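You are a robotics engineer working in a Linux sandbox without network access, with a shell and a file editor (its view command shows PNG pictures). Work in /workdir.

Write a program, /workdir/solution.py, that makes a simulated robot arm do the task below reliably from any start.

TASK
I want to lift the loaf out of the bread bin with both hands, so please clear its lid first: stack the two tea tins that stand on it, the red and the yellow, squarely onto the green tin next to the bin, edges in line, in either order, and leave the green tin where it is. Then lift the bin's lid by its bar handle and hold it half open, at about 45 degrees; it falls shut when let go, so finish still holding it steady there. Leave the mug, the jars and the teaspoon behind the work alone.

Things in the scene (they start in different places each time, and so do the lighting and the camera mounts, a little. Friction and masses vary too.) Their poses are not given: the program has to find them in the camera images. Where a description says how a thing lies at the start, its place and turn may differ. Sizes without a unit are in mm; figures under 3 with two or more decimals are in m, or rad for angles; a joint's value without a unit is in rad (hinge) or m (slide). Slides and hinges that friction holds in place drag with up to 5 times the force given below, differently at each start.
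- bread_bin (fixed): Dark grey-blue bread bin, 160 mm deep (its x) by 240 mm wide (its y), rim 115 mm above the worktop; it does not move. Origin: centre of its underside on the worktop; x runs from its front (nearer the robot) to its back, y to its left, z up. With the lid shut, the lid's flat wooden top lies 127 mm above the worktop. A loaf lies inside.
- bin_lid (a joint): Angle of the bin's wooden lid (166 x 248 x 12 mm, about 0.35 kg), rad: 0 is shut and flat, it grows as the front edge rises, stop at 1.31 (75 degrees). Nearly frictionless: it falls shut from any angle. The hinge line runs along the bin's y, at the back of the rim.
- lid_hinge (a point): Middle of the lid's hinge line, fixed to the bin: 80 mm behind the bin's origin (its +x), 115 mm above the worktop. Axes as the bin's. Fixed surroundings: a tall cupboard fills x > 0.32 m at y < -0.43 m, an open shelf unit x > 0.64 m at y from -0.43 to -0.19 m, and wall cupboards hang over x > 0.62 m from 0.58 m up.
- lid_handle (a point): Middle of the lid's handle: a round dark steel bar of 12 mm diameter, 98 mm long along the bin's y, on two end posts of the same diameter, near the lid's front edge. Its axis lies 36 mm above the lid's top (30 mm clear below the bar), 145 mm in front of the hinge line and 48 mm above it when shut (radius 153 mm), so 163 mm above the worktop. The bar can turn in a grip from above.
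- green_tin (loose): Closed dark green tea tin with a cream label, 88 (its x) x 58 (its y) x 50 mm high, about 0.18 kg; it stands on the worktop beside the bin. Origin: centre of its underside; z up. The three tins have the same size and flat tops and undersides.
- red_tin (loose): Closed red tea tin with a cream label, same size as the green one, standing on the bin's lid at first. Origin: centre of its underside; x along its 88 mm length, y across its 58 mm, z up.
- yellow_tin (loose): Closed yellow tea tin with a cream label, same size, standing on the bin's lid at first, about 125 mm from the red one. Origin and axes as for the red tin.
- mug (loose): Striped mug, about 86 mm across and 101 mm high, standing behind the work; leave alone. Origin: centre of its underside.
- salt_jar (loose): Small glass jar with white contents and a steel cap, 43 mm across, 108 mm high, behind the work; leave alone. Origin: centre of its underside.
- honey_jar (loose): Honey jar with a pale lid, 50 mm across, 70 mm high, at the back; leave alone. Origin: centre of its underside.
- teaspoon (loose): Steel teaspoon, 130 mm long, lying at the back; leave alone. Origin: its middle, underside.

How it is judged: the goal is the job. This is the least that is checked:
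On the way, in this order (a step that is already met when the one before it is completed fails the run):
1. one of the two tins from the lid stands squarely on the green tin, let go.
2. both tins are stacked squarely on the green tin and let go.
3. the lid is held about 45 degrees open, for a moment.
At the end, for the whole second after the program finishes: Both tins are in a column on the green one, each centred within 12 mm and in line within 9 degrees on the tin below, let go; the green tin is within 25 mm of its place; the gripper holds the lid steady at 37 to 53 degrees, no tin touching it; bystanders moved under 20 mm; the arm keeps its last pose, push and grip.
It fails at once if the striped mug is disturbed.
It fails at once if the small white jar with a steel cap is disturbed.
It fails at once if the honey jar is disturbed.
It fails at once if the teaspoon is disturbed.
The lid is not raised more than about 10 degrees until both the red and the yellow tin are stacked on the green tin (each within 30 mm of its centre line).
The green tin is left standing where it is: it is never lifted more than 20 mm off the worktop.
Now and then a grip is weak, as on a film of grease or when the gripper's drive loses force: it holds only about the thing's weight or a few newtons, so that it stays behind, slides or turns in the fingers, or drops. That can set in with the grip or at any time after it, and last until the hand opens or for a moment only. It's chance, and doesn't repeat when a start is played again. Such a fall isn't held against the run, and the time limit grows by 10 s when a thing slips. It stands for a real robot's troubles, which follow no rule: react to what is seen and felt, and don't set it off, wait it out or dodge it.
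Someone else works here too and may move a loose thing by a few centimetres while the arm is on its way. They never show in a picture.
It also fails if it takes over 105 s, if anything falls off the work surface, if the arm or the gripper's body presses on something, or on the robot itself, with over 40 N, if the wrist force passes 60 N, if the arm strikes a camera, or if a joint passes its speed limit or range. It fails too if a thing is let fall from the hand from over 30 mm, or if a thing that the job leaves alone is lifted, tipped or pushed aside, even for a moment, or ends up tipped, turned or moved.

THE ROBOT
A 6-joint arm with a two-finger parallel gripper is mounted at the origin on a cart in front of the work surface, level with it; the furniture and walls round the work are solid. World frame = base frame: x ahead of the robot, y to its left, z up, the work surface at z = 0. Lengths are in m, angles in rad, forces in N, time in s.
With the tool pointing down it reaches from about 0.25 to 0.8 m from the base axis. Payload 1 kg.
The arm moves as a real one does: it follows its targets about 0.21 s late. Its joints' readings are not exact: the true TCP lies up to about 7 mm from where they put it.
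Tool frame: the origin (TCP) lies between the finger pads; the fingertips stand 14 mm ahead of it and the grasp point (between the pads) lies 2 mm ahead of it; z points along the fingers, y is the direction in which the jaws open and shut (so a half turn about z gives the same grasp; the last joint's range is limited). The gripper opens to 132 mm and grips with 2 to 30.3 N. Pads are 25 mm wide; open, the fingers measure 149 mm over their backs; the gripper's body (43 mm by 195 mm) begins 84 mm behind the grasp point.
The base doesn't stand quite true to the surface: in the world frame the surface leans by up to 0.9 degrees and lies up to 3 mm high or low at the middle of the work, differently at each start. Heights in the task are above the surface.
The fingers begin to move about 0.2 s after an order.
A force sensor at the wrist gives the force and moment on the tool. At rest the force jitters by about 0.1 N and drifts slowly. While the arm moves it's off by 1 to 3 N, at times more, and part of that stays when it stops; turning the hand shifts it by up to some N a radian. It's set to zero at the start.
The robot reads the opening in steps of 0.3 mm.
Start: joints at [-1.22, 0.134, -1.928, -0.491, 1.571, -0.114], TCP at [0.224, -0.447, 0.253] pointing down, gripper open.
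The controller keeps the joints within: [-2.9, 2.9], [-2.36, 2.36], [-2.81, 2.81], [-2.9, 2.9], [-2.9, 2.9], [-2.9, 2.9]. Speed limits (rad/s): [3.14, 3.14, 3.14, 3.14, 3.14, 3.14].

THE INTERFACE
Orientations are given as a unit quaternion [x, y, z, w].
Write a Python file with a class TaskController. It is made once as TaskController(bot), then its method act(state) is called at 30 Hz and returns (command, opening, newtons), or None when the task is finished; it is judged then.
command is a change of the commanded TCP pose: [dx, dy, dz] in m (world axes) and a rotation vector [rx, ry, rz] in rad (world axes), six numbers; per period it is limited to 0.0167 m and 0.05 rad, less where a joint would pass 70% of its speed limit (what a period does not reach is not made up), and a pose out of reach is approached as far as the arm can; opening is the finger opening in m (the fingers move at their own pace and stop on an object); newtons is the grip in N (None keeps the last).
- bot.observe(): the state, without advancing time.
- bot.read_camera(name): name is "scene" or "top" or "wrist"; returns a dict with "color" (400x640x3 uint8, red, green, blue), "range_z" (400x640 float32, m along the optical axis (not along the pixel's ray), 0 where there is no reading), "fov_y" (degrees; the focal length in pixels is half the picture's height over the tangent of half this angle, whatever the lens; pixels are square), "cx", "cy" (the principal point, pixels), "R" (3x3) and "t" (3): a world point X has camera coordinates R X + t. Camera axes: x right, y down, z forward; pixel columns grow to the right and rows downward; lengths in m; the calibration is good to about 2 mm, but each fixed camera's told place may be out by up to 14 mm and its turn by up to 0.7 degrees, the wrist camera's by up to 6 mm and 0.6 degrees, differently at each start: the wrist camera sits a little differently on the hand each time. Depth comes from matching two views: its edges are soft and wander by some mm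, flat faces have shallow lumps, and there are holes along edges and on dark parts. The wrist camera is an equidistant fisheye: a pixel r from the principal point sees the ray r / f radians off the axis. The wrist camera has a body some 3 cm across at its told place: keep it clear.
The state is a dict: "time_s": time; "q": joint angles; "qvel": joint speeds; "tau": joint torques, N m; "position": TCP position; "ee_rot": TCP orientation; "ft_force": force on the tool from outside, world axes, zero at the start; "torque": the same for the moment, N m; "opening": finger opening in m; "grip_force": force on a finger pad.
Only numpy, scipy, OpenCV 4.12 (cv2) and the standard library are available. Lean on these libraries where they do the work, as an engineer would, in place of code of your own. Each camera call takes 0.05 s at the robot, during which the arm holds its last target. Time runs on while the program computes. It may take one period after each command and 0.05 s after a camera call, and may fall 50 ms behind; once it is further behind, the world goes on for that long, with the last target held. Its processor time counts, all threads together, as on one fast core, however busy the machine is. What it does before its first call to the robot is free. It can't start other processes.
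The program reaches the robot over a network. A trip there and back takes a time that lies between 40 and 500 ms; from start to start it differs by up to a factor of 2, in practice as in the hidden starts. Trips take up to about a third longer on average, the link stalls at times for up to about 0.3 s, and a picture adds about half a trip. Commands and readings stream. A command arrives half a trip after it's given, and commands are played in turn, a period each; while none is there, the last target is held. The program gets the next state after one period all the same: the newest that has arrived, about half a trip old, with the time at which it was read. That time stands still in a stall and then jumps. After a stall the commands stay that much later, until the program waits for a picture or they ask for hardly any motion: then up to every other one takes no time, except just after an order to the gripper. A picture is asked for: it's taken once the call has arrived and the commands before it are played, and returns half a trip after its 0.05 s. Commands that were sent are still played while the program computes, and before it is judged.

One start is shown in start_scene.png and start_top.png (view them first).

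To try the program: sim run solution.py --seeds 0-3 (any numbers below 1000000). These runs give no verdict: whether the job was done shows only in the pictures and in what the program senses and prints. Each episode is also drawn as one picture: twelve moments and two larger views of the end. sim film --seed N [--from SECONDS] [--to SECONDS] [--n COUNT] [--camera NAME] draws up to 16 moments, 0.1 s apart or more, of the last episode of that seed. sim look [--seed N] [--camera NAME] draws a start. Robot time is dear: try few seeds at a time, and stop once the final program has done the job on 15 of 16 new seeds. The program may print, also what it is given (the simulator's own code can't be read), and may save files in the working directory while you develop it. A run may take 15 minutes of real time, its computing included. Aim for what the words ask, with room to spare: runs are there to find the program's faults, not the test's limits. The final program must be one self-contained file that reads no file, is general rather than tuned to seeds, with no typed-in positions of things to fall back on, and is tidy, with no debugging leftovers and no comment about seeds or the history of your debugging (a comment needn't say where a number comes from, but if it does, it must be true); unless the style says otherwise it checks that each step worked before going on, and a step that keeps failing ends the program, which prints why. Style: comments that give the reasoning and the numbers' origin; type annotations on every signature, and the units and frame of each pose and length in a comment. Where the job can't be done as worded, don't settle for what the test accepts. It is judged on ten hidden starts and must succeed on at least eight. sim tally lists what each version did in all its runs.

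View /workdir/start_scene.png

View /workdir/start_top.png

```bash
cd /workdir; ls -la; sim --help; sim run --help; sim look --help; sim film --help; python3 -V; nproc
```

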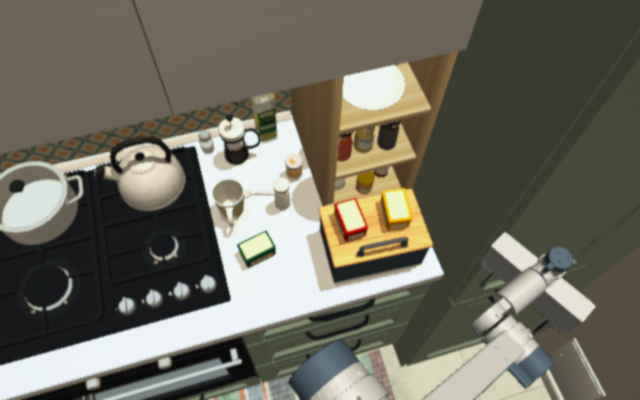

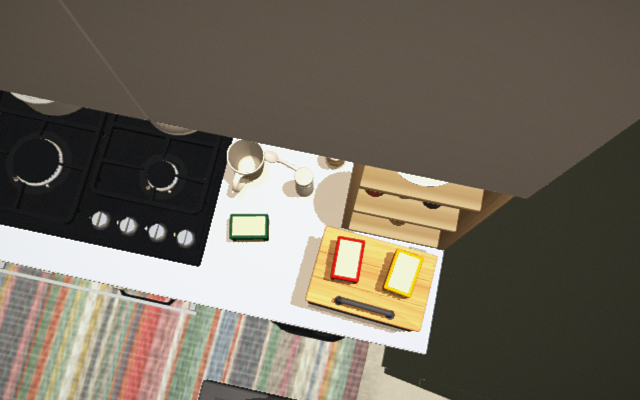

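```text
total 644
drwxr-xr-x  3 agent agent   4096 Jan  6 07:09 .
drwxr-xr-x 23 root  root    4096 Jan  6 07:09 ..
drwxr-xr-x  2 agent agent   4096 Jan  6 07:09 pics
-rw-r--r--  1 agent agent 281242 Jan  1  1970 start_scene.png
-rw-r--r--  1 agent agent 361827 Jan  1  1970 start_top.png
usage: sim [-h] {run,look,film,tally} ...

positional arguments:
  {run,look,film,tally}

options:
  -h, --help            show this help message and exit
usage: sim run [-h] [--seeds SEEDS] [--film] program

positional arguments:
  program

options:
  -h, --help     show this help message and exit
  --seeds SEEDS
  --film
usage: sim look [-h] [--seed SEED] [--camera CAMERA]

options:
  -h, --help       show this help message and exit
  --seed SEED
  --camera CAMERA
usage: sim film [-h] [--seed SEED] [--from START] [--to STOP] [--n N]
                [--camera CAMERA]

options:
  -h, --help       show this help message and exit
  --seed SEED
  --from START
  --to STOP
  --n N
  --camera CAMERA
Python 3.13.15
4
```

```bash
cd /workdir; for s in 1 2 3; do sim look --seed $s --camera top; done; sim look --seed 1 --camera wrist; ls pics; sim tally
```

```text
picture: /workdir/pics/look_1.png
picture: /workdir/pics/look_2.png
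picture: /workdir/pics/look_3.png
picture: /workdir/pics/look_4.png
look_1.png
look_2.png
look_3.png
look_4.png
no runs yet
```

```bash
cd /workdir; python3 -c "
import cv2,numpy as np
i=[cv2.imread(f'pics/look_{k}.png') for k in (1,2,3,4)]
print([x.shape for x in i])
cv2.imwrite('m.png',np.vstack([np.hstack(i[:2]),np.hstack(i[2:])]))"
```

View /workdir/m.png

```text
[(400, 640, 3), (400, 640, 3), (400, 640, 3), (400, 640, 3)]
```

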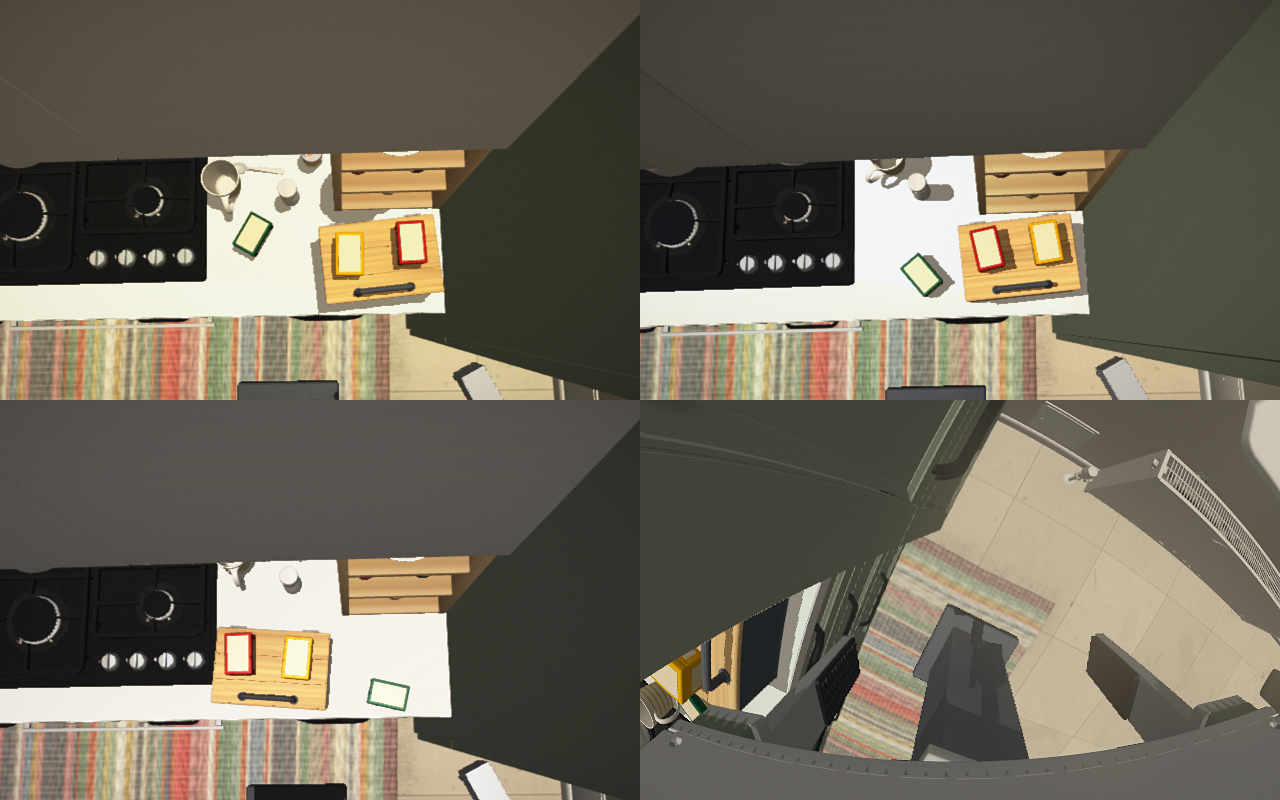

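```bash
cd /workdir; mkdir -p d; cat > probe0.py <<'E'
import pickle,time,glob,numpy as np
class TaskController:
    def __init__(s,bot): s.bot=bot
    def act(s,st):
        np.set_printoptions(precision=4,suppress=True)
        d={'st':st}
        for n in('scene','top','wrist'):
            d[n]=s.bot.read_camera(n); print(n,s.bot.observe()['time_s'],d[n]['fov_y'],d[n]['cx'],d[n]['cy'],-d[n]['R'].T@d[n]['t'],d[n]['R'])
        print(st)
        pickle.dump(d,open('d/p0_%d.pkl'%len(glob.glob('d/p0_*')),'wb'))
E
sim run probe0.py --seeds 0-5; ls d
```

```text
seed 0: ran (1.95 s)
  peaks (forces smoothed over 0.04 s; joint_speed as a share of its limit): {'wrist_N': 0.05, 'joint_speed': 0.0}
  printed:
    scene 0.1583 40.99618769887195 309.6023172316939 198.17807060065675 [0.0314 0.0153 1.3167] [[-0.3364 -0.9413 -0.0266]
     [-0.8357  0.3114 -0.4524]
     [ 0.4342 -0.1299 -0.8914]]
    top 0.3917 36.586786111595025 317.67866735007794 209.60004417460044 [ 0.4043 -0.1974  1.4115] [[ 0.2164 -0.9763 -0.0086]
     [-0.9572 -0.2104 -0.1988]
     [ 0.1923  0.0513 -0.98  ]]
    wrist 0.5917 65.70646984690485 318.51744238901705 201.2768943410158 [ 0.2667 -0.5044  0.3935] [[-0.8936 -0.4488  0.0003]
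     [-0.4336  0.8636  0.2572]
     [-0.1157  0.2297 -0.9664]]
    {'time_s': 0.0, 'q': array([-1.2198,  0.1345, -1.9283, -0.4906,  1.5708, -0.1138]), 'qvel': array([ 0.0014, -0.0007,  0.002 , -0.0007, -0.0012,  0.0005]), 'tau': array([ -0.0568, -16.9027,  12.6571,  -1.9381,   0.0008,   0.0022]), 'position': array([ 0.224 , -0.4468,  0.252 ]), 'ee_rot': array([ 0.851 , -0.5252, -0.0005, -0.0004]), 'ft_force': array([0., 0., 0.]), 'torque': array([-0.0001, -0.0012,  0.0007]), 'grip_force': 0.0, 'opening': 0.131725}
seed 1: ran (2.0 s)
  peaks (forces smoothed over 0.04 s; joint_speed as a share of its limit): {'wrist_N': 0.01, 'joint_speed': 0.0}
  printed:
    scene 0.1667 40.99618769887195 309.6023172316939 198.17807060065675 [0.067  0.0481 1.3144] [[-0.2832 -0.959  -0.0036]
     [-0.8503  0.2528 -0.4616]
     [ 0.4436 -0.1277 -0.8871]]
    top 0.4 36.586786111595025 317.67866735007794 209.60004417460044 [ 0.4112 -0.1921  1.4012] [[-0.0195 -0.9987 -0.047 ]
     [-0.9875  0.0266 -0.1555]
     [ 0.1565  0.0433 -0.9867]]
    wrist 0.65 65.70646984690485 318.51744238901705 201.2768943410158 [ 0.2666 -0.5042  0.3929] [[-0.8936 -0.4488  0.0002]
     [-0.4335  0.8633  0.2583]
     [-0.1161  0.2307 -0.9661]]
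    {'time_s': 0.0, 'q': array([-1.2198,  0.1345, -1.9293, -0.4906,  1.5708, -0.1138]), 'qvel': array([-0.0003,  0.0003, -0.002 , -0.001 ,  0.0025,  0.0026]), 'tau': array([  0.1445, -12.3648,   9.5393,  -1.9342,   0.0176,   0.0052]), 'position': array([ 0.2239, -0.4464,  0.2516]), 'ee_rot': array([ 0.8509, -0.5252, -0.0009, -0.0007]), 'ft_force': array([0., 0., 0.]), 'torque': array([0.0142, 0.0094, 0.0053]), 'grip_force': 0.0, 'opening': 0.131725}
seed 2: ran (1.99 s)
  peaks (forces smoothed over 0.04 s; joint_speed as a share of its limit): {'wrist_N': 0.01, 'joint_speed': 0.0}
  printed:
    scene 0.2333 40.99618769887195 309.6023172316939 198.17807060065675 [0.0204 0.0188 1.3127] [[-0.2958 -0.9551 -0.0183]
     [-0.8438  0.2702 -0.4637]
     [ 0.4479 -0.1217 -0.8858]]
    top 0.4333 36.586786111595025 317.67866735007794 209.60004417460044 [ 0.3834 -0.2196  1.4341] [[-0.0299 -0.9973 -0.0664]
     [-0.9806  0.0422 -0.1916]
     [ 0.1939  0.0593 -0.9792]]
    wrist 0.6333 65.70646984690485 318.51744238901705 201.2768943410158 [ 0.2666 -0.5042  0.3929] [[-0.8936 -0.4488  0.0002]
     [-0.4335  0.8633  0.2583]
     [-0.1161  0.2307 -0.9661]]
    {'time_s': 0.0, 'q': array([-1.2198,  0.1345, -1.9293, -0.4906,  1.5708, -0.1138]), 'qvel': array([-0.0008, -0.0011,  0.0017,  0.0006,  0.0015, -0.002 ]), 'tau': array([ -0.1038, -12.2812,   9.5636,  -1.9394,  -0.0011,  -0.0041]), 'position': array([ 0.2239, -0.4464,  0.2516]), 'ee_rot': array([ 0.851 , -0.5252, -0.0009, -0.0007]), 'ft_force': array([0., 0., 0.]), 'torque': array([-0.0002,  0.0021,  0.0016]), 'grip_force': 0.0, 'opening': 0.131725}
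seed 3: ran (2.0 s)
  peaks (forces smoothed over 0.04 s; joint_speed as a share of its limit): {'wrist_N': 0.01, 'joint_speed': 0.0}
  printed:
    scene 0.1667 40.99618769887195 309.6023172316939 198.17807060065675 [0.0165 0.0403 1.3072] [[-0.2531 -0.9674  0.0068]
     [-0.8506  0.2192 -0.478 ]
     [ 0.4609 -0.1267 -0.8784]]
    top 0.3917 36.586786111595025 317.67866735007794 209.60004417460044 [ 0.3802 -0.2107  1.423 ] [[-0.0115 -0.9986 -0.051 ]
     [-0.9817  0.0209 -0.1891]
     [ 0.19    0.0479 -0.9806]]
    wrist 0.6417 65.70646984690485 318.51744238901705 201.2768943410158 [ 0.2666 -0.5042  0.3929] [[-0.8936 -0.4488  0.0002]
     [-0.4335  0.8633  0.2583]
     [-0.1161  0.2307 -0.9661]]
    {'time_s': 0.0, 'q': array([-1.2198,  0.1345, -1.9293, -0.4906,  1.5708, -0.1138]), 'qvel': array([-0.0011,  0.0013,  0.0003,  0.0014, -0.0002, -0.0013]), 'tau': array([ -0.1888, -12.4342,   9.5136,  -1.9256,  -0.0053,  -0.0008]), 'position': array([ 0.2239, -0.4464,  0.2516]), 'ee_rot': array([ 0.851 , -0.5252, -0.0009, -0.0007]), 'ft_force': array([0., 0., 0.]), 'torque': array([-0.0112,  0.0017,  0.0085]), 'grip_force': 0.0, 'opening': 0.131725}
seed 4: ran (1.93 s)
  peaks (forces smoothed over 0.04 s; joint_speed as a share of its limit): {'wrist_N': 0.04, 'joint_speed': 0.0}
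  printed:
    scene 0.1667 40.99618769887195 309.6023172316939 198.17807060065675 [0.0535 0.0579 1.344 ] [[-0.3046 -0.9524  0.0107]
     [-0.8509  0.2671 -0.4525]
     [ 0.4281 -0.1469 -0.8917]]
    top 0.3583 36.586786111595025 317.67866735007794 209.60004417460044 [ 0.41   -0.1926  1.3966] [[ 0.1442 -0.9895 -0.0066]
     [-0.9719 -0.1404 -0.1887]
     [ 0.1858  0.0337 -0.982 ]]
    wrist 0.575 65.70646984690485 318.51744238901705 201.2768943410158 [ 0.2667 -0.5044  0.3935] [[-0.8936 -0.4488  0.0003]
     [-0.4336  0.8636  0.2572]
     [-0.1157  0.2297 -0.9664]]
    {'time_s': 0.0, 'q': array([-1.2198,  0.1345, -1.9283, -0.4906,  1.5708, -0.1138]), 'qvel': array([-0.0005,  0.0005,  0.0033, -0.0014, -0.0011,  0.0003]), 'tau': array([  0.1197, -17.0731,  12.6107,  -1.93  ,   0.005 ,  -0.0031]), 'position': array([ 0.224 , -0.4468,  0.252 ]), 'ee_rot': array([ 0.851 , -0.5252, -0.0006, -0.0004]), 'ft_force': array([0., 0., 0.]), 'torque': array([ 0.002 , -0.0037,  0.0173]), 'grip_force': 0.0, 'opening': 0.131725}
seed 5: ran (2.32 s)
  peaks (forces smoothed over 0.04 s; joint_speed as a share of its limit): {'wrist_N': 0.01, 'joint_speed': 0.0}
  printed:
    scene 0.4167 40.99618769887195 309.6023172316939 198.17807060065675 [0.0422 0.0421 1.3122] [[-0.2967 -0.9549 -0.0136]
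     [-0.8347  0.2662 -0.482 ]
     [ 0.4639 -0.1317 -0.8761]]
    top 0.675 36.586786111595025 317.67866735007794 209.60004417460044 [ 0.375  -0.2159  1.4222] [[ 0.1752 -0.9844 -0.0166]
     [-0.9638 -0.1681 -0.2071]
     [ 0.2011  0.0523 -0.9782]]
    wrist 0.95 65.70646984690485 318.51744238901705 201.2768943410158 [ 0.2666 -0.5042  0.3929] [[-0.8936 -0.4488  0.0002]
     [-0.4335  0.8633  0.2583]
     [-0.1161  0.2307 -0.9661]]
    {'time_s': 0.0, 'q': array([-1.2198,  0.1345, -1.9293, -0.4906,  1.5708, -0.1138]), 'qvel': array([ 0.0007,  0.0028, -0.0013, -0.0026,  0.0008, -0.0006]), 'tau': array([ -0.0931, -16.8339,   9.5707,  -1.9358,  -0.0064,   0.0026]), 'position': array([ 0.2239, -0.4464,  0.2516]), 'ee_rot': array([ 0.851 , -0.5252, -0.0009, -0.0007]), 'ft_force': array([0., 0., 0.]), 'torque': array([-0.0167, -0.0059, -0.0014]), 'grip_force': 0.0, 'opening': 0.131725}
6 run
p0_0.pkl
p0_1.pkl
p0_2.pkl
p0_3.pkl
p0_4.pkl
p0_5.pkl
```

```bash
cd /workdir; cat > lib.py <<'E'
import pickle,numpy as np,cv2
from scipy.spatial.transform import Rotation as Rot
np.set_printoptions(precision=4,suppress=True,linewidth=160)
def cloud(c,fish):
    h,w=c['range_z'].shape;f=h/2/np.tan(np.radians(c['fov_y'])/2)
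    u,v=np.meshgrid((np.arange(w)-c['cx'])/f,(np.arange(h)-c['cy'])/f)
    if fish:
        r=np.hypot(u,v)+1e-9;k=np.tan(np.minimum(r,1.5))/r;u=u*k;v=v*k
    z=c['range_z'];P=np.dstack([u*z,v*z,z])
    return (P-c['t'])@c['R']
def ortho(c,fish,res=.002,zr=(-.02,.2)):
    P=cloud(c,fish);ok=(c['range_z']>0)&(P[...,2]<.3)&(P[...,2]>-.05);p=P[ok];col=c['color'][ok]
    o=np.argsort(p[:,2]);p=p[o];col=col[o]
    H,W=int(.5/res),int(.7/res)
    i=((.8-p[:,0])/res).astype(int);j=((.2-p[:,1])/res).astype(int);k=(i>=0)&(i<H)&(j>=0)&(j<W)
    a=np.zeros((H,W,3),np.uint8);a[i[k],j[k]]=col[k][:,::-1]
    z=np.zeros((H,W),np.uint8);z[i[k],j[k]]=np.clip((p[k,2]-zr[0])/(zr[1]-zr[0])*255,1,255)
    b=cv2.applyColorMap(z,cv2.COLORMAP_TURBO);b[z==0]=0
    return np.hstack([a,b])
E
python3 -c "
from lib import *
rows=[]
for k in (0,3,5):
    d=pickle.load(open(f'd/p0_{k}.pkl','rb'))
    rows.append(np.hstack([ortho(d['top'],0,.0025),ortho(d['scene'],0,.0025)]))
    st=d['st'];R=Rot.from_quat(st['ee_rot']).as_matrix();c=d['wrist']
    print(R.T@(-c['R'].T@c['t']-st['position']),'\n',c['R']@R)
cv2.imwrite('m.png',cv2.resize(np.vstack(rows),None,fx=1.6,fy=1.6))
"
```

View /workdir/m.png

```bash
cd /workdir; ls pics
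```

```text
[ 0.0705 -0.0123 -0.1415] 
 [[ 0.0006  1.     -0.0005]
 [-0.9667  0.0005 -0.256 ]
 [-0.256   0.0006  0.9667]]
[ 0.0705 -0.0123 -0.1415] 
 [[ 0.0006  1.     -0.0005]
 [-0.9667  0.0005 -0.2559]
 [-0.2559  0.0006  0.9667]]
[ 0.0705 -0.0123 -0.1415] 
 [[ 0.0006  1.     -0.0005]
 [-0.9667  0.0005 -0.256 ]
 [-0.256   0.0006  0.9667]]
```

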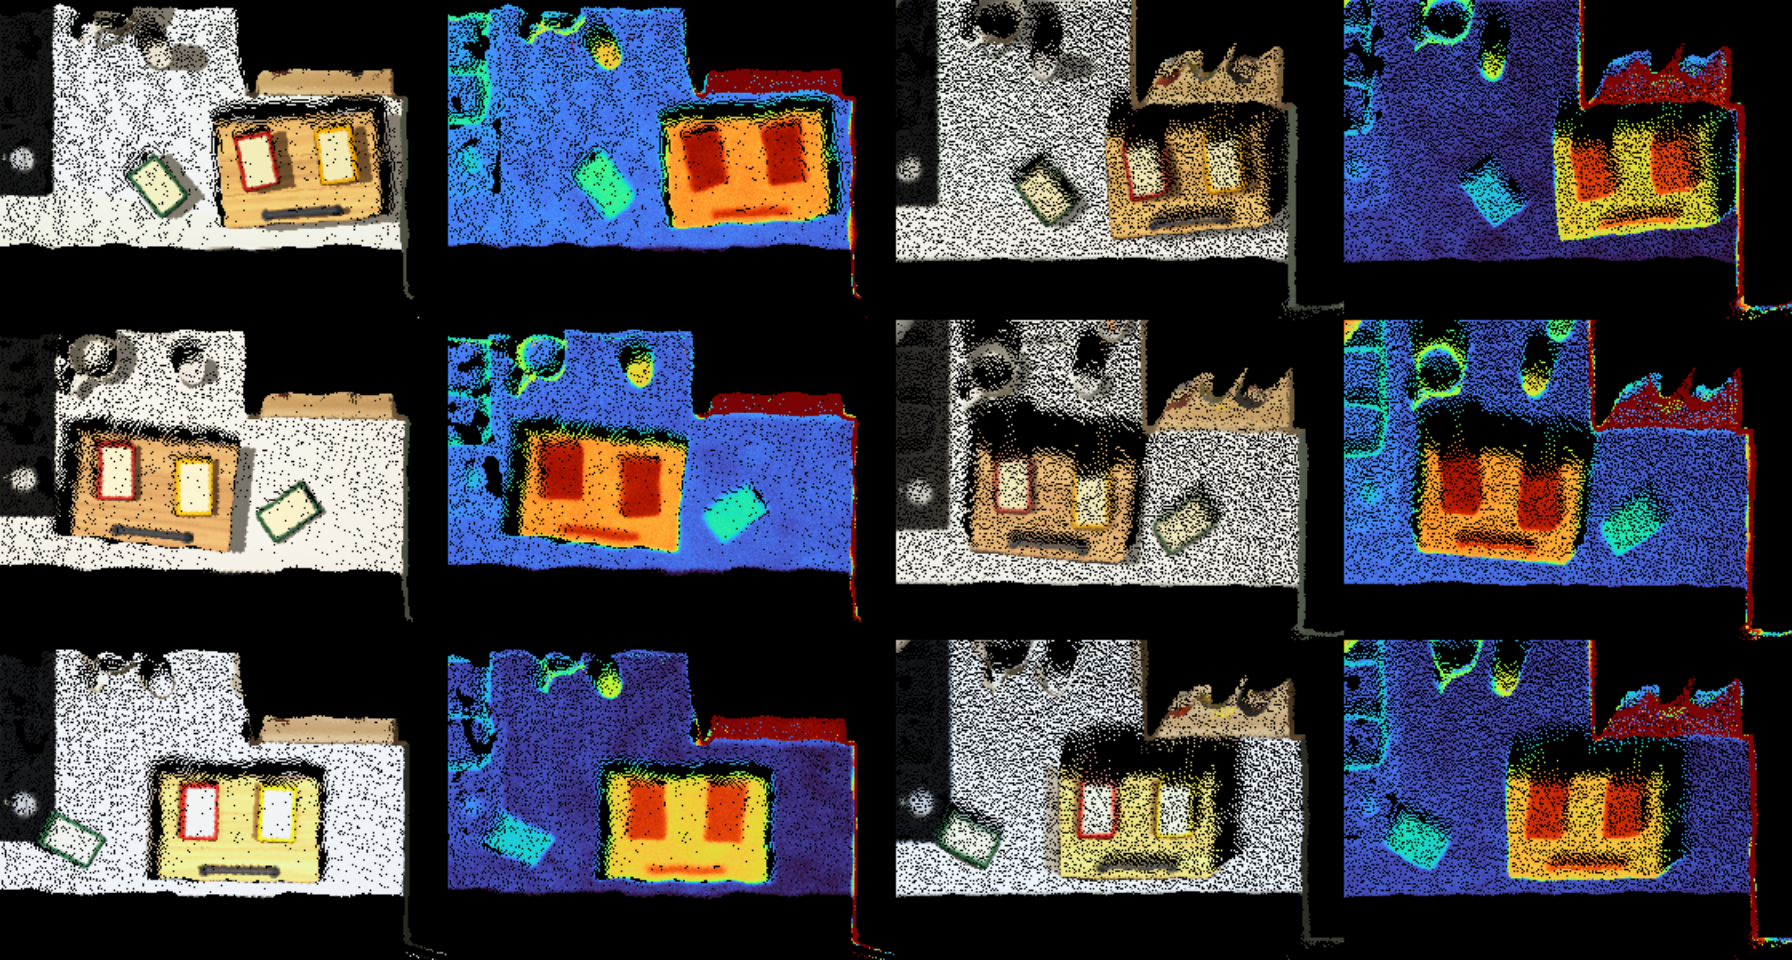

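```text
look_1.png
look_2.png
look_3.png
look_4.png
```

```bash
cd /workdir; for s in $(seq 6 35); do sim look --seed $s --camera top >/dev/null; done; python3 -c "
import cv2,numpy as np
i=[cv2.imread(f'pics/look_{k}.png')[130:350,150:490] for k in range(5,35)]
cv2.imwrite('m.png',np.vstack([np.hstack(i[k:k+5]) for k in range(0,30,5)]))
from lib import *
d=pickle.load(open(f'd/p0_0.pkl','rb'));z=d['wrist']['range_z'];print(z[z>0].min())
b=cv2.applyColorMap(np.clip(z/.5*255,0,255).astype(np.uint8),cv2.COLORMAP_TURBO);b[z==0]=0
cv2.imwrite('m2.png',np.hstack([d['wrist']['color'][...,::-1],b]))
"
```

View /workdir/m.png

View /workdir/m2.png

```text
0.050000183
```

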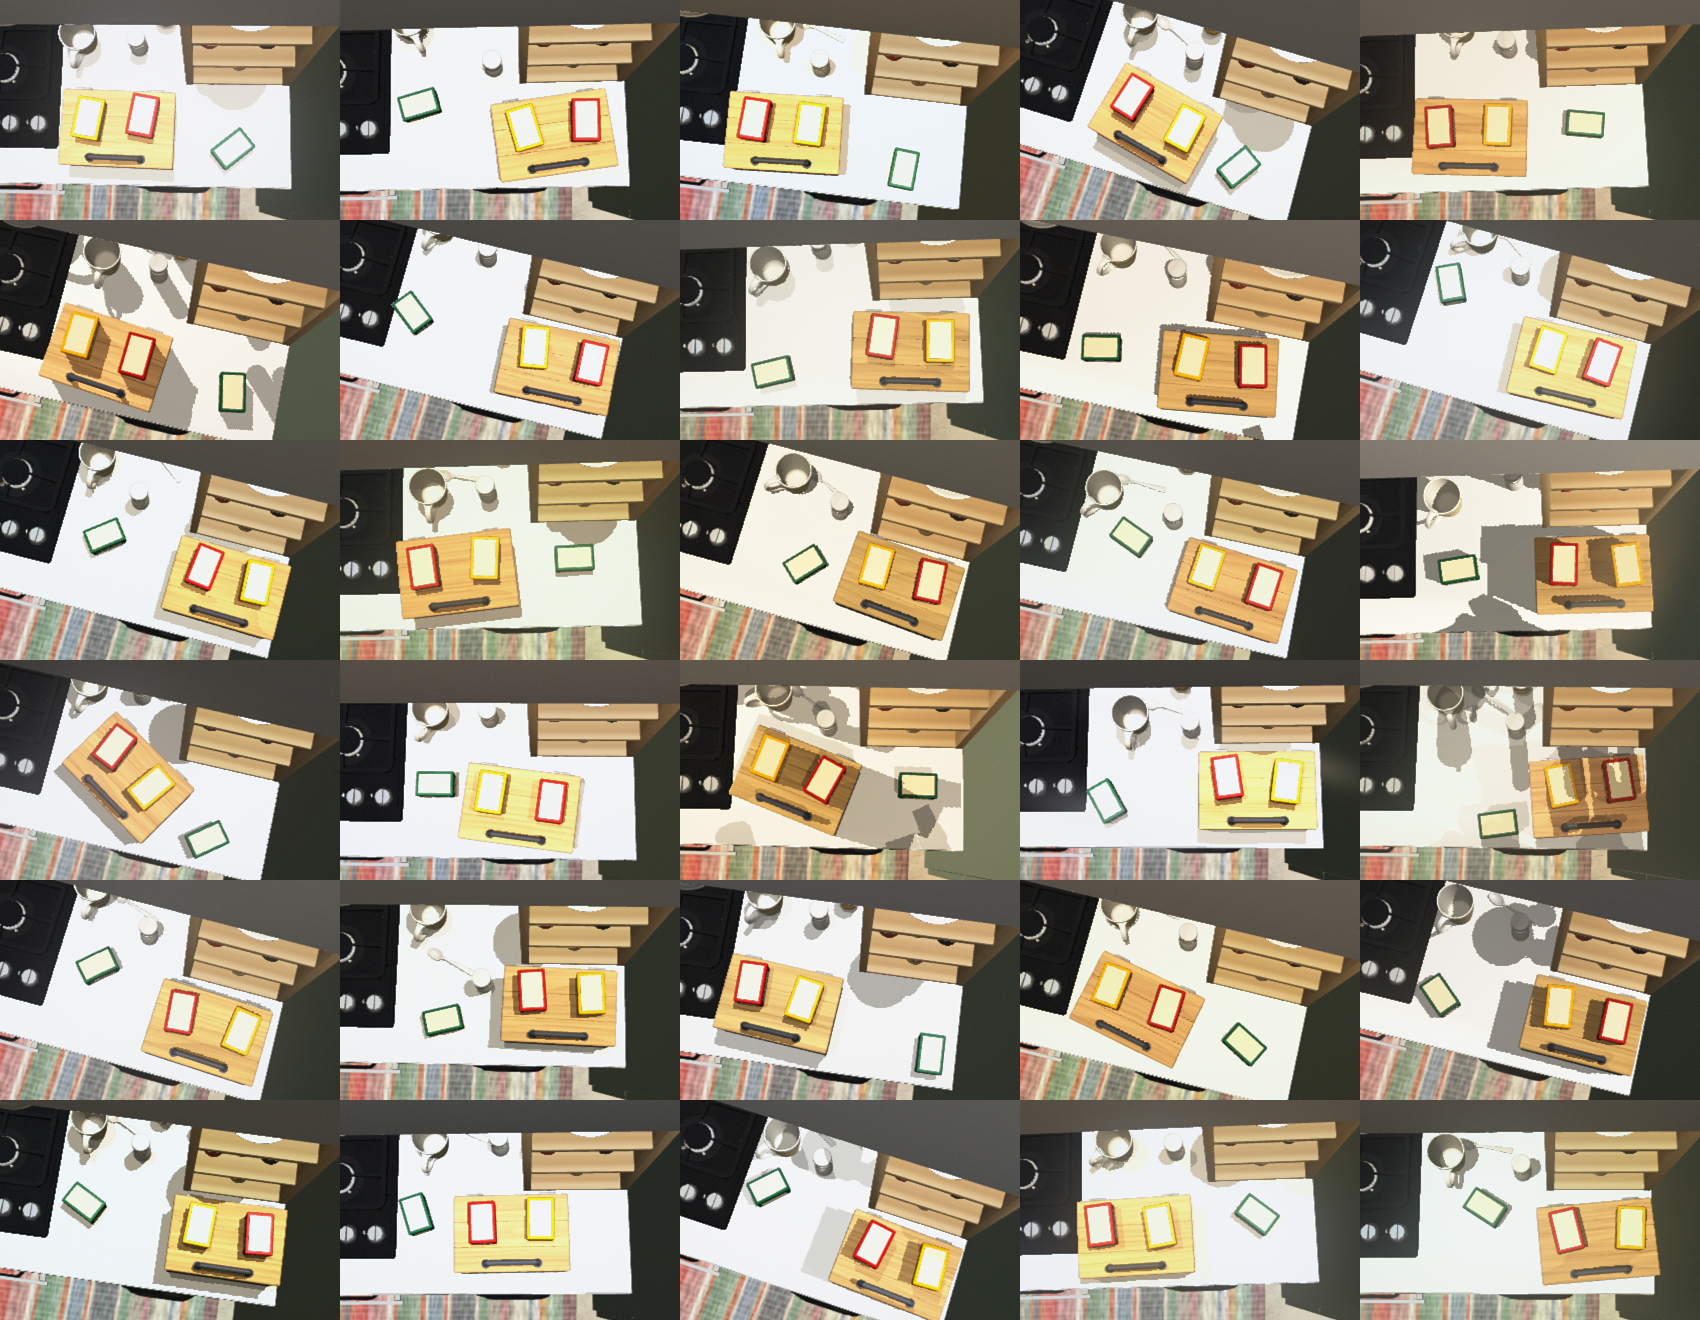

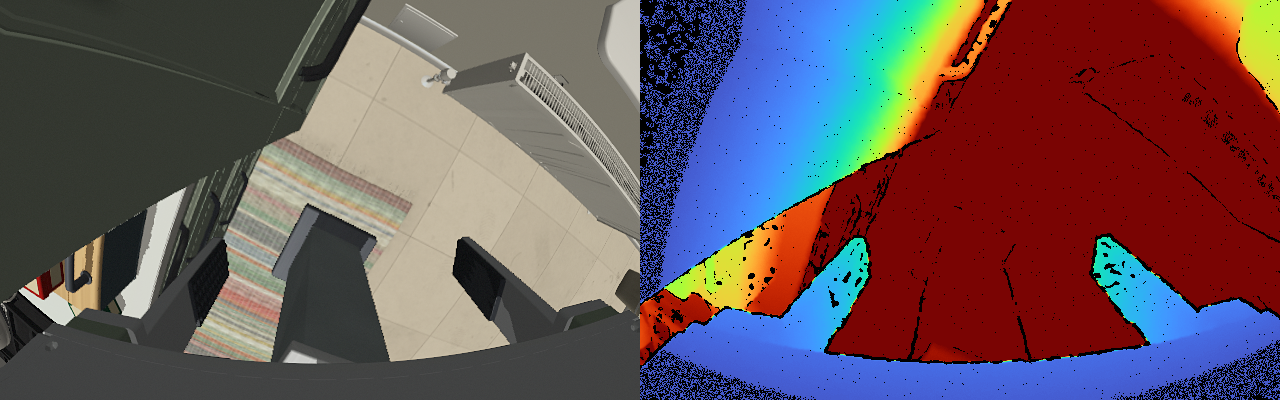

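```bash
cd /workdir; cat > probe1.py <<'E'
import pickle,glob,numpy as np
from scipy.spatial.transform import Rotation as Rot
def down(yaw,tilt=0,roll=0): return Rot.from_euler('z',yaw)*Rot.from_euler('x',np.pi)*Rot.from_euler('y',tilt)*Rot.from_euler('x',roll)
class TaskController:
    def __init__(s,bot): s.bot=bot;s.g=None;s.log=[];s.pics=[];s.o=.132
    def act(s,st):
        s.st=st
        if s.g is None: s.p=st['position'].copy();s.R=Rot.from_quat(st['ee_rot']);s.g=s.run()
        s.log.append((st,s.p.copy(),s.R.as_quat(),s.o))
        c=next(s.g,None)
        if c is None:
            pickle.dump((s.log,s.pics),open('d/p1_%d.pkl'%len(glob.glob('d/p1_*')),'wb'));return None
        return c,s.o,15
    def mv(s,p,R,T):
        p0,R0=s.p.copy(),s.R;n=int(T*30);rv=(R*R0.inv()).as_rotvec()
        for i in range(1,n+1):
            u=i/n;u=u*u*(3-2*u);q=p0+(np.array(p)-p0)*u;Q=Rot.from_rotvec(rv*u)*R0
            c=np.r_[q-s.p,(Q*s.R.inv()).as_rotvec()];s.p=q;s.R=Q;yield c
    def w(s,n):
        for i in range(n): yield np.zeros(6)
    def pic(s,*names):
        yield from s.w(22)
        s.pics.append({'st':s.st,**{n:s.bot.read_camera(n) for n in names}})
    def run(s):
        s.pics.append({'st':s.st,**{n:s.bot.read_camera(n) for n in ('top','scene')}})
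        yield from s.mv([.23,-.30,.30],s.R,1)
        yield from s.mv([.42,-.15,.33],down(0),1.5)
        yield from s.pic('wrist','scene','top')
        yield from s.mv([.50,-.25,.25],down(0,.3),1.2)
        s.o=.085
        yield from s.pic('wrist','scene','top')
        yield from s.mv([.48,-.05,.25],down(1.57,0,.2),2)
        s.o=.058
        yield from s.pic('wrist','scene','top')
        yield from s.mv([.45,-.2,.25],down(-1.2,-.2),2.8)
        s.o=.012
        yield from s.pic('wrist','scene','top')
E
sim run probe1.py --seeds 0; ls pics | grep -v look
```

```text
seed 0: ran (15.83 s)
  peaks (forces smoothed over 0.04 s; joint_speed as a share of its limit): {'wrist_N': 0.64, 'joint_speed': 0.4}
seed 0 drawn, picture: /workdir/pics/film_7_0.png
1 run
film_7_0.png
```

View /workdir/pics/film_7_0.png

```bash
cd /workdir; python3 -c "
from lib import *
log,pics=pickle.load(open('d/p1_0.pkl','rb'))
rows=[]
for d in pics[1:]:
    z=d['wrist']['range_z']
    b=cv2.applyColorMap(np.clip(z/.5*255,0,255).astype(np.uint8),cv2.COLORMAP_TURBO);b[z==0]=0
    rows.append(np.hstack([d['wrist']['color'][...,::-1],b,d['scene']['color'][...,::-1]]))
cv2.imwrite('m.png',np.vstack(rows))
for st,p,q,o in log[::6]: print(round(st['time_s'],2),p,(st['position']-p)*1000,(Rot.from_quat(st['ee_rot'])*Rot.from_quat(q).inv()).as_rotvec(),st['ft_force'].round(1),o,round(st['opening'],4))
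"
```

View /workdir/m.png

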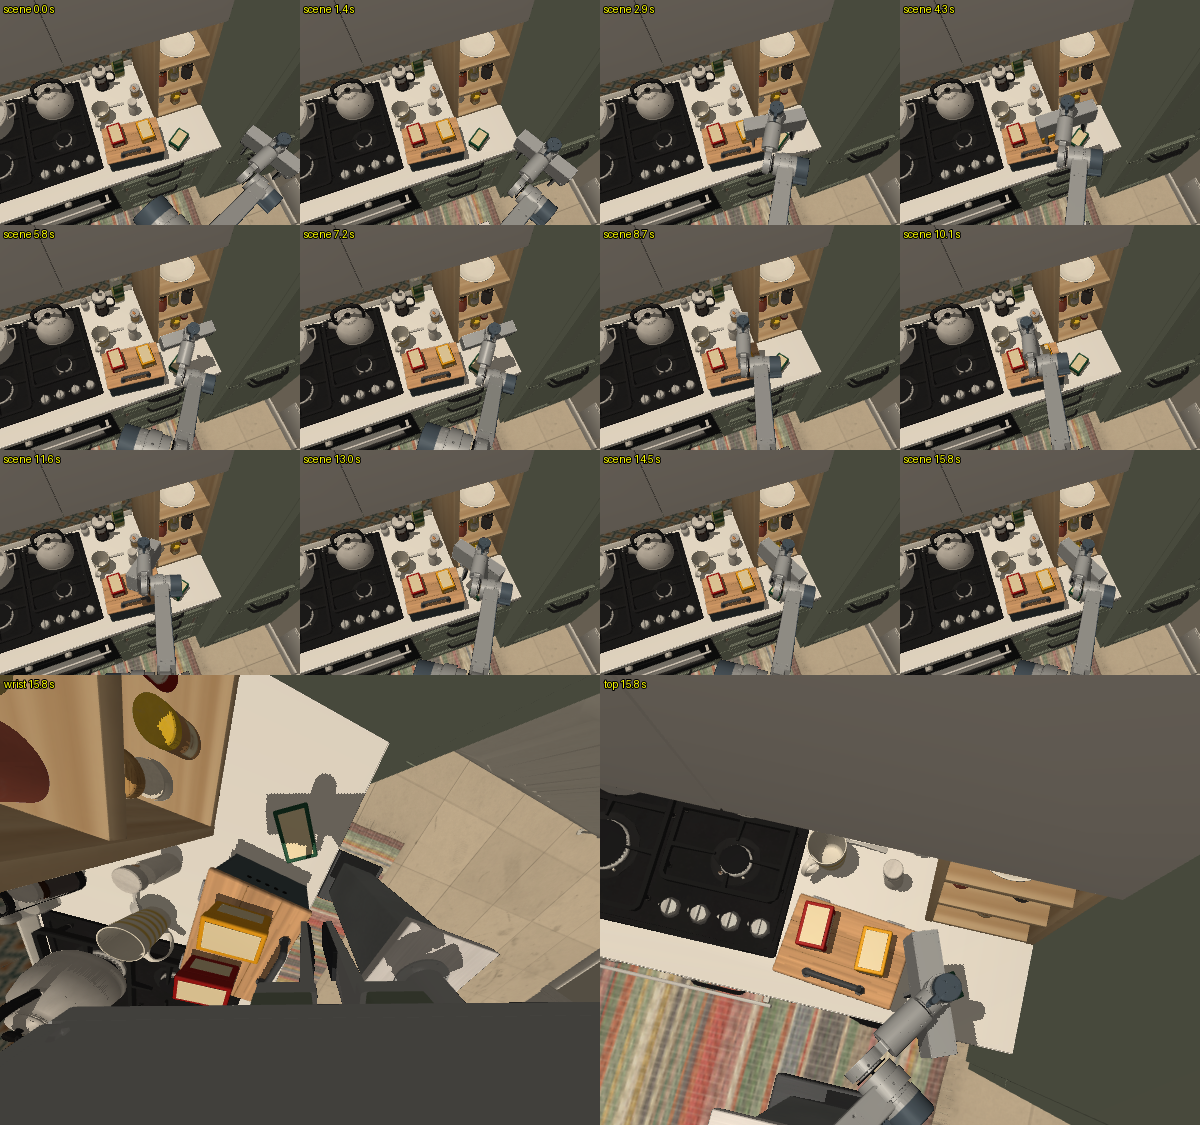

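```text
0.0 [ 0.224  -0.4468  0.252 ] [0. 0. 0.] [0. 0. 0.] [0. 0. 0.] 0.132 0.1317
0.58 [ 0.2247 -0.4315  0.257 ] [ -0.5984 -15.2995  -4.9392] [-0.0001 -0.0001 -0.    ] [-0.   0.1 -0.2] 0.132 0.1317
0.78 [ 0.2261 -0.3951  0.2689] [ -2.1035 -49.2084 -12.0347] [-0.0074 -0.0027 -0.0026] [-0.8 -0.4  0.4] 0.132 0.1317
0.98 [ 0.2279 -0.3517  0.2831] [ -2.9229 -67.3866 -19.9132] [-0.0034 -0.0013 -0.0017] [-0.5 -0.5 -0.9] 0.132 0.1317
1.19 [ 0.2294 -0.3153  0.295 ] [ -2.436  -65.9828 -18.8848] [-0.0037 -0.0015 -0.0016] [ 0.1 -0.  -0.3] 0.132 0.1317
1.37 [ 0.23 -0.3   0.3 ] [ -1.3813 -45.8356 -11.8994] [-0.0048 -0.0022 -0.001 ] [-0.3  1.7 -0.7] 0.132 0.1317
1.59 [ 0.2392 -0.2927  0.3015] [ -9.2574 -19.6001  -2.2574] [-0.0065 -0.0034 -0.0533] [-0.3  1.1  0.4] 0.132 0.1317
1.78 [ 0.2633 -0.2737  0.3053] [-30.6195 -27.0899  -4.2571] [-0.0029 -0.0016 -0.1799] [-1.3  0.3 -0.5] 0.132 0.1317
1.99 [ 0.2969 -0.2472  0.3106] [-49.6139 -38.4522  -9.7864] [ 0.003   0.003  -0.2855] [-0.7  0.5 -0.3] 0.132 0.1317
2.19 [ 0.3345 -0.2175  0.3165] [-60.7886 -46.4643 -10.1252] [ 0.0001  0.0005 -0.3486] [-2.2  0.1 -0.2] 0.132 0.1317
2.39 [ 0.3707 -0.1889  0.3222] [-62.7473 -48.2641  -9.641 ] [-0.0009 -0.001  -0.3595] [-2.9 -0.6 -0.7] 0.132 0.1317
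2.57 [ 0.4002 -0.1656  0.3269] [-60.1546 -46.3248  -9.1125] [-0.0007 -0.0011 -0.3437] [-3.1 -0.6  0.4] 0.132 0.1317
2.78 [ 0.4176 -0.1519  0.3296] [-40.6638 -30.7172  -5.8912] [-0.0006 -0.0012 -0.2294] [-2.9 -0.6 -1.5] 0.132 0.1317
2.99 [ 0.42 -0.15  0.33] [-16.5926 -11.2221  -2.0795] [-0.0006 -0.0012 -0.0889] [-4.7 -2.1 -0.1] 0.132 0.1317
3.18 [ 0.42 -0.15  0.33] [-4.1045 -2.3374 -0.0541] [-0.0007 -0.0014 -0.0204] [-4.9 -1.9 -0.4] 0.132 0.1317
3.38 [ 0.42 -0.15  0.33] [-1.1418 -0.8044  0.2714] [-0.0006 -0.0011 -0.0046] [-5.3 -2.  -0.2] 0.132 0.1317
3.59 [ 0.42 -0.15  0.33] [-0.3029 -0.4652  0.4459] [-0.0003 -0.0014 -0.0012] [-5.4 -1.5 -0.1] 0.132 0.1317
4.47 [ 0.4242 -0.1553  0.3258] [-4.1265  5.051   4.6872] [-0.0002  0.0143 -0.    ] [-5.3 -1.5 -0.3] 0.132 0.1317
4.67 [ 0.4378 -0.1723  0.3122] [-15.3111  21.5105  18.1739] [-0.0007  0.0583  0.0037] [-5.3 -2.  -0.6] 0.132 0.1317
4.87 [ 0.4567 -0.1958  0.2933] [-24.556   35.1988  30.1491] [-0.0024  0.0947  0.0054] [-5. -2. -0.] 0.132 0.1317
5.08 [ 0.4762 -0.2203  0.2738] [-28.3053  40.3378  34.121 ] [-0.0019  0.1107  0.005 ] [-5.1 -2.3 -1.3] 0.132 0.1317
5.27 [ 0.4921 -0.2401  0.2579] [-26.1399  37.7565  31.7348] [-0.0012  0.1045  0.0045] [-4.3 -2.8 -0.7] 0.132 0.1317
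5.47 [ 0.4998 -0.2498  0.2502] [-15.9812  24.704   20.8741] [-0.0007  0.0674  0.004 ] [-5.3 -1.9 -1. ] 0.132 0.1317
5.67 [ 0.5  -0.25  0.25] [-4.0611  8.6189  5.7083] [0.0011 0.0219 0.0036] [-4.1 -2.  -0.9] 0.085 0.1317
5.88 [ 0.5  -0.25  0.25] [-0.4734  2.5161  0.9533] [0.0009 0.0043 0.0023] [-4.5 -1.9 -1.1] 0.085 0.1279
6.07 [ 0.5  -0.25  0.25] [-0.0113  0.7143  0.817 ] [-0.0001 -0.0006  0.001 ] [-4.6 -1.5 -1.1] 0.085 0.0894
6.92 [ 0.5    -0.2498  0.25  ] [-0.0561 -0.2472  0.2365] [ 0.0002 -0.0013 -0.0014] [-4.6 -1.4 -1.5] 0.085 0.085
7.13 [ 0.4992 -0.2425  0.25  ] [ 0.6781 -7.6164  0.2431] [ 0.0029 -0.0158 -0.0588] [-4.8 -1.5 -1.3] 0.085 0.085
7.33 [ 0.4976 -0.2259  0.25  ] [  1.5131 -23.4265  -1.1397] [ 0.0088 -0.0413 -0.1694] [-4.4 -2.1 -1.2] 0.085 0.085
7.53 [ 0.4953 -0.2025  0.25  ] [  2.4102 -36.0149  -2.3004] [ 0.0146 -0.0626 -0.2671] [-4.8 -1.9 -1.2] 0.085 0.085
7.72 [ 0.4925 -0.1748  0.25  ] [  3.897  -45.5014  -2.0901] [ 0.0201 -0.0829 -0.3453] [-6.1 -2.4 -1.7] 0.085 0.085
7.92 [ 0.4895 -0.145   0.25  ] [  4.7082 -50.7942  -2.0094] [ 0.0215 -0.0932 -0.3877] [-6.1 -2.7  0.1] 0.085 0.085
8.12 [ 0.4866 -0.1156  0.25  ] [  5.1054 -51.9499  -1.9323] [ 0.0218 -0.0958 -0.3979] [-6.8 -4.7 -0.1] 0.085 0.085
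8.32 [ 0.4839 -0.0891  0.25  ] [  5.2088 -50.9845  -1.85  ] [ 0.0217 -0.0944 -0.3915] [-6.1 -6.4 -0.1] 0.085 0.085
8.53 [ 0.4818 -0.0677  0.25  ] [  4.4318 -41.823   -1.7742] [ 0.0187 -0.0768 -0.3206] [-5.5 -6.2 -0.7] 0.085 0.085
8.73 [ 0.4804 -0.0539  0.25  ] [  3.388  -30.6994  -0.4489] [ 0.0146 -0.0578 -0.2342] [-4.  -7.6  0.7] 0.085 0.085
8.91 [ 0.48 -0.05  0.25] [  2.099  -17.5868   1.3884] [ 0.0093 -0.0359 -0.1318] [-4.7 -8.9  0.5] 0.058 0.085
9.12 [ 0.48 -0.05  0.25] [ 0.7248 -5.0335  1.5416] [ 0.0039 -0.0113 -0.0343] [-4.1 -8.6  0.9] 0.058 0.085
9.32 [ 0.48 -0.05  0.25] [ 0.1641 -1.3739  0.726 ] [ 0.0022 -0.0026 -0.0074] [-4.  -8.6  0.6] 0.058 0.0718
9.52 [ 0.48 -0.05  0.25] [ 0.0836 -0.6116  0.5684] [ 0.0017 -0.0008 -0.002 ] [-4.1 -8.9  0.3] 0.058 0.0583
10.39 [ 0.4799 -0.0506  0.25  ] [0.1873 0.3666 0.483 ] [ 0.0027 -0.001   0.0099] [-4.  -9.   0.3] 0.058 0.058
10.59 [ 0.479  -0.0548  0.25  ] [1.0013 4.6079 0.4803] [ 0.0116 -0.007   0.0854] [-3.9 -9.   0.7] 0.058 0.058
10.79 [ 0.4775 -0.0626  0.25  ] [ 2.2545 11.9721  0.4841] [ 0.0218 -0.0148  0.1894] [-5.  -9.1  0.8] 0.058 0.058
10.99 [ 0.4753 -0.0734  0.25  ] [ 3.3463 17.2009  0.4902] [ 0.0329 -0.0226  0.2829] [-4.7 -8.2  0.3] 0.058 0.058
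11.18 [ 0.4727 -0.0865  0.25  ] [ 4.3793 22.1021  0.4829] [ 0.0434 -0.0302  0.3714] [-5.6 -7.2 -0.1] 0.058 0.058
11.39 [ 0.4697 -0.1013  0.25  ] [ 5.0574 24.9076  0.4846] [ 0.0493 -0.035   0.4229] [-5.7 -6.9  0.7] 0.058 0.058
11.57 [ 0.4666 -0.117   0.25  ] [ 5.9206 28.7909  0.4857] [ 0.0573 -0.0412  0.4941] [-6.3 -5.4  0.8] 0.058 0.058
11.78 [ 0.4634 -0.133   0.25  ] [ 6.0065 28.6161  0.4852] [ 0.0562 -0.0413  0.4922] [-5.4 -5.   1.3] 0.058 0.058
11.99 [ 0.4603 -0.1487  0.25  ] [ 5.8321 27.8982  0.5394] [ 0.0545 -0.0394  0.4797] [-5.4 -2.7  1. ] 0.058 0.058
12.19 [ 0.4573 -0.1635  0.25  ] [ 6.7539 26.6937  1.4927] [ 0.052  -0.0384  0.4672] [-4.8 -2.   1.2] 0.058 0.058
12.39 [ 0.4547 -0.1766  0.25  ] [ 6.8371 24.2697  0.587 ] [ 0.0481 -0.0335  0.4293] [-4.5 -0.   0.4] 0.058 0.058
12.59 [ 0.4525 -0.1874  0.25  ] [ 6.1044 20.8297 -0.6972] [ 0.0424 -0.0259  0.3688] [-2.9  0.6  1. ] 0.058 0.058
12.78 [ 0.451  -0.1952  0.25  ] [ 5.3182 16.7303 -0.616 ] [ 0.0337 -0.0198  0.2962] [-2.2  0.4  1.2] 0.058 0.058
12.98 [ 0.4501 -0.1994  0.25  ] [ 4.1384 10.9646 -0.6414] [ 0.0215 -0.011   0.1927] [-0.6 -0.3  1.2] 0.058 0.058
13.18 [ 0.45 -0.2   0.25] [ 2.8432  4.67   -0.6678] [ 0.008  -0.0017  0.0793] [-0.1  0.4  1. ] 0.012 0.058
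13.38 [ 0.45 -0.2   0.25] [ 1.8885  1.4996 -0.4817] [0.0014 0.0015 0.0221] [0.2 0.4 0.6] 0.012 0.058
13.59 [ 0.45 -0.2   0.25] [0.593  0.2272 0.2748] [-0.001   0.0005  0.0042] [0.3 0.2 0.6] 0.012 0.0278
13.78 [ 0.45 -0.2   0.25] [ 0.2323 -0.1243  0.4674] [-0.0014 -0.0001  0.0009] [0.4 0.2 0.7] 0.012 0.0124
```

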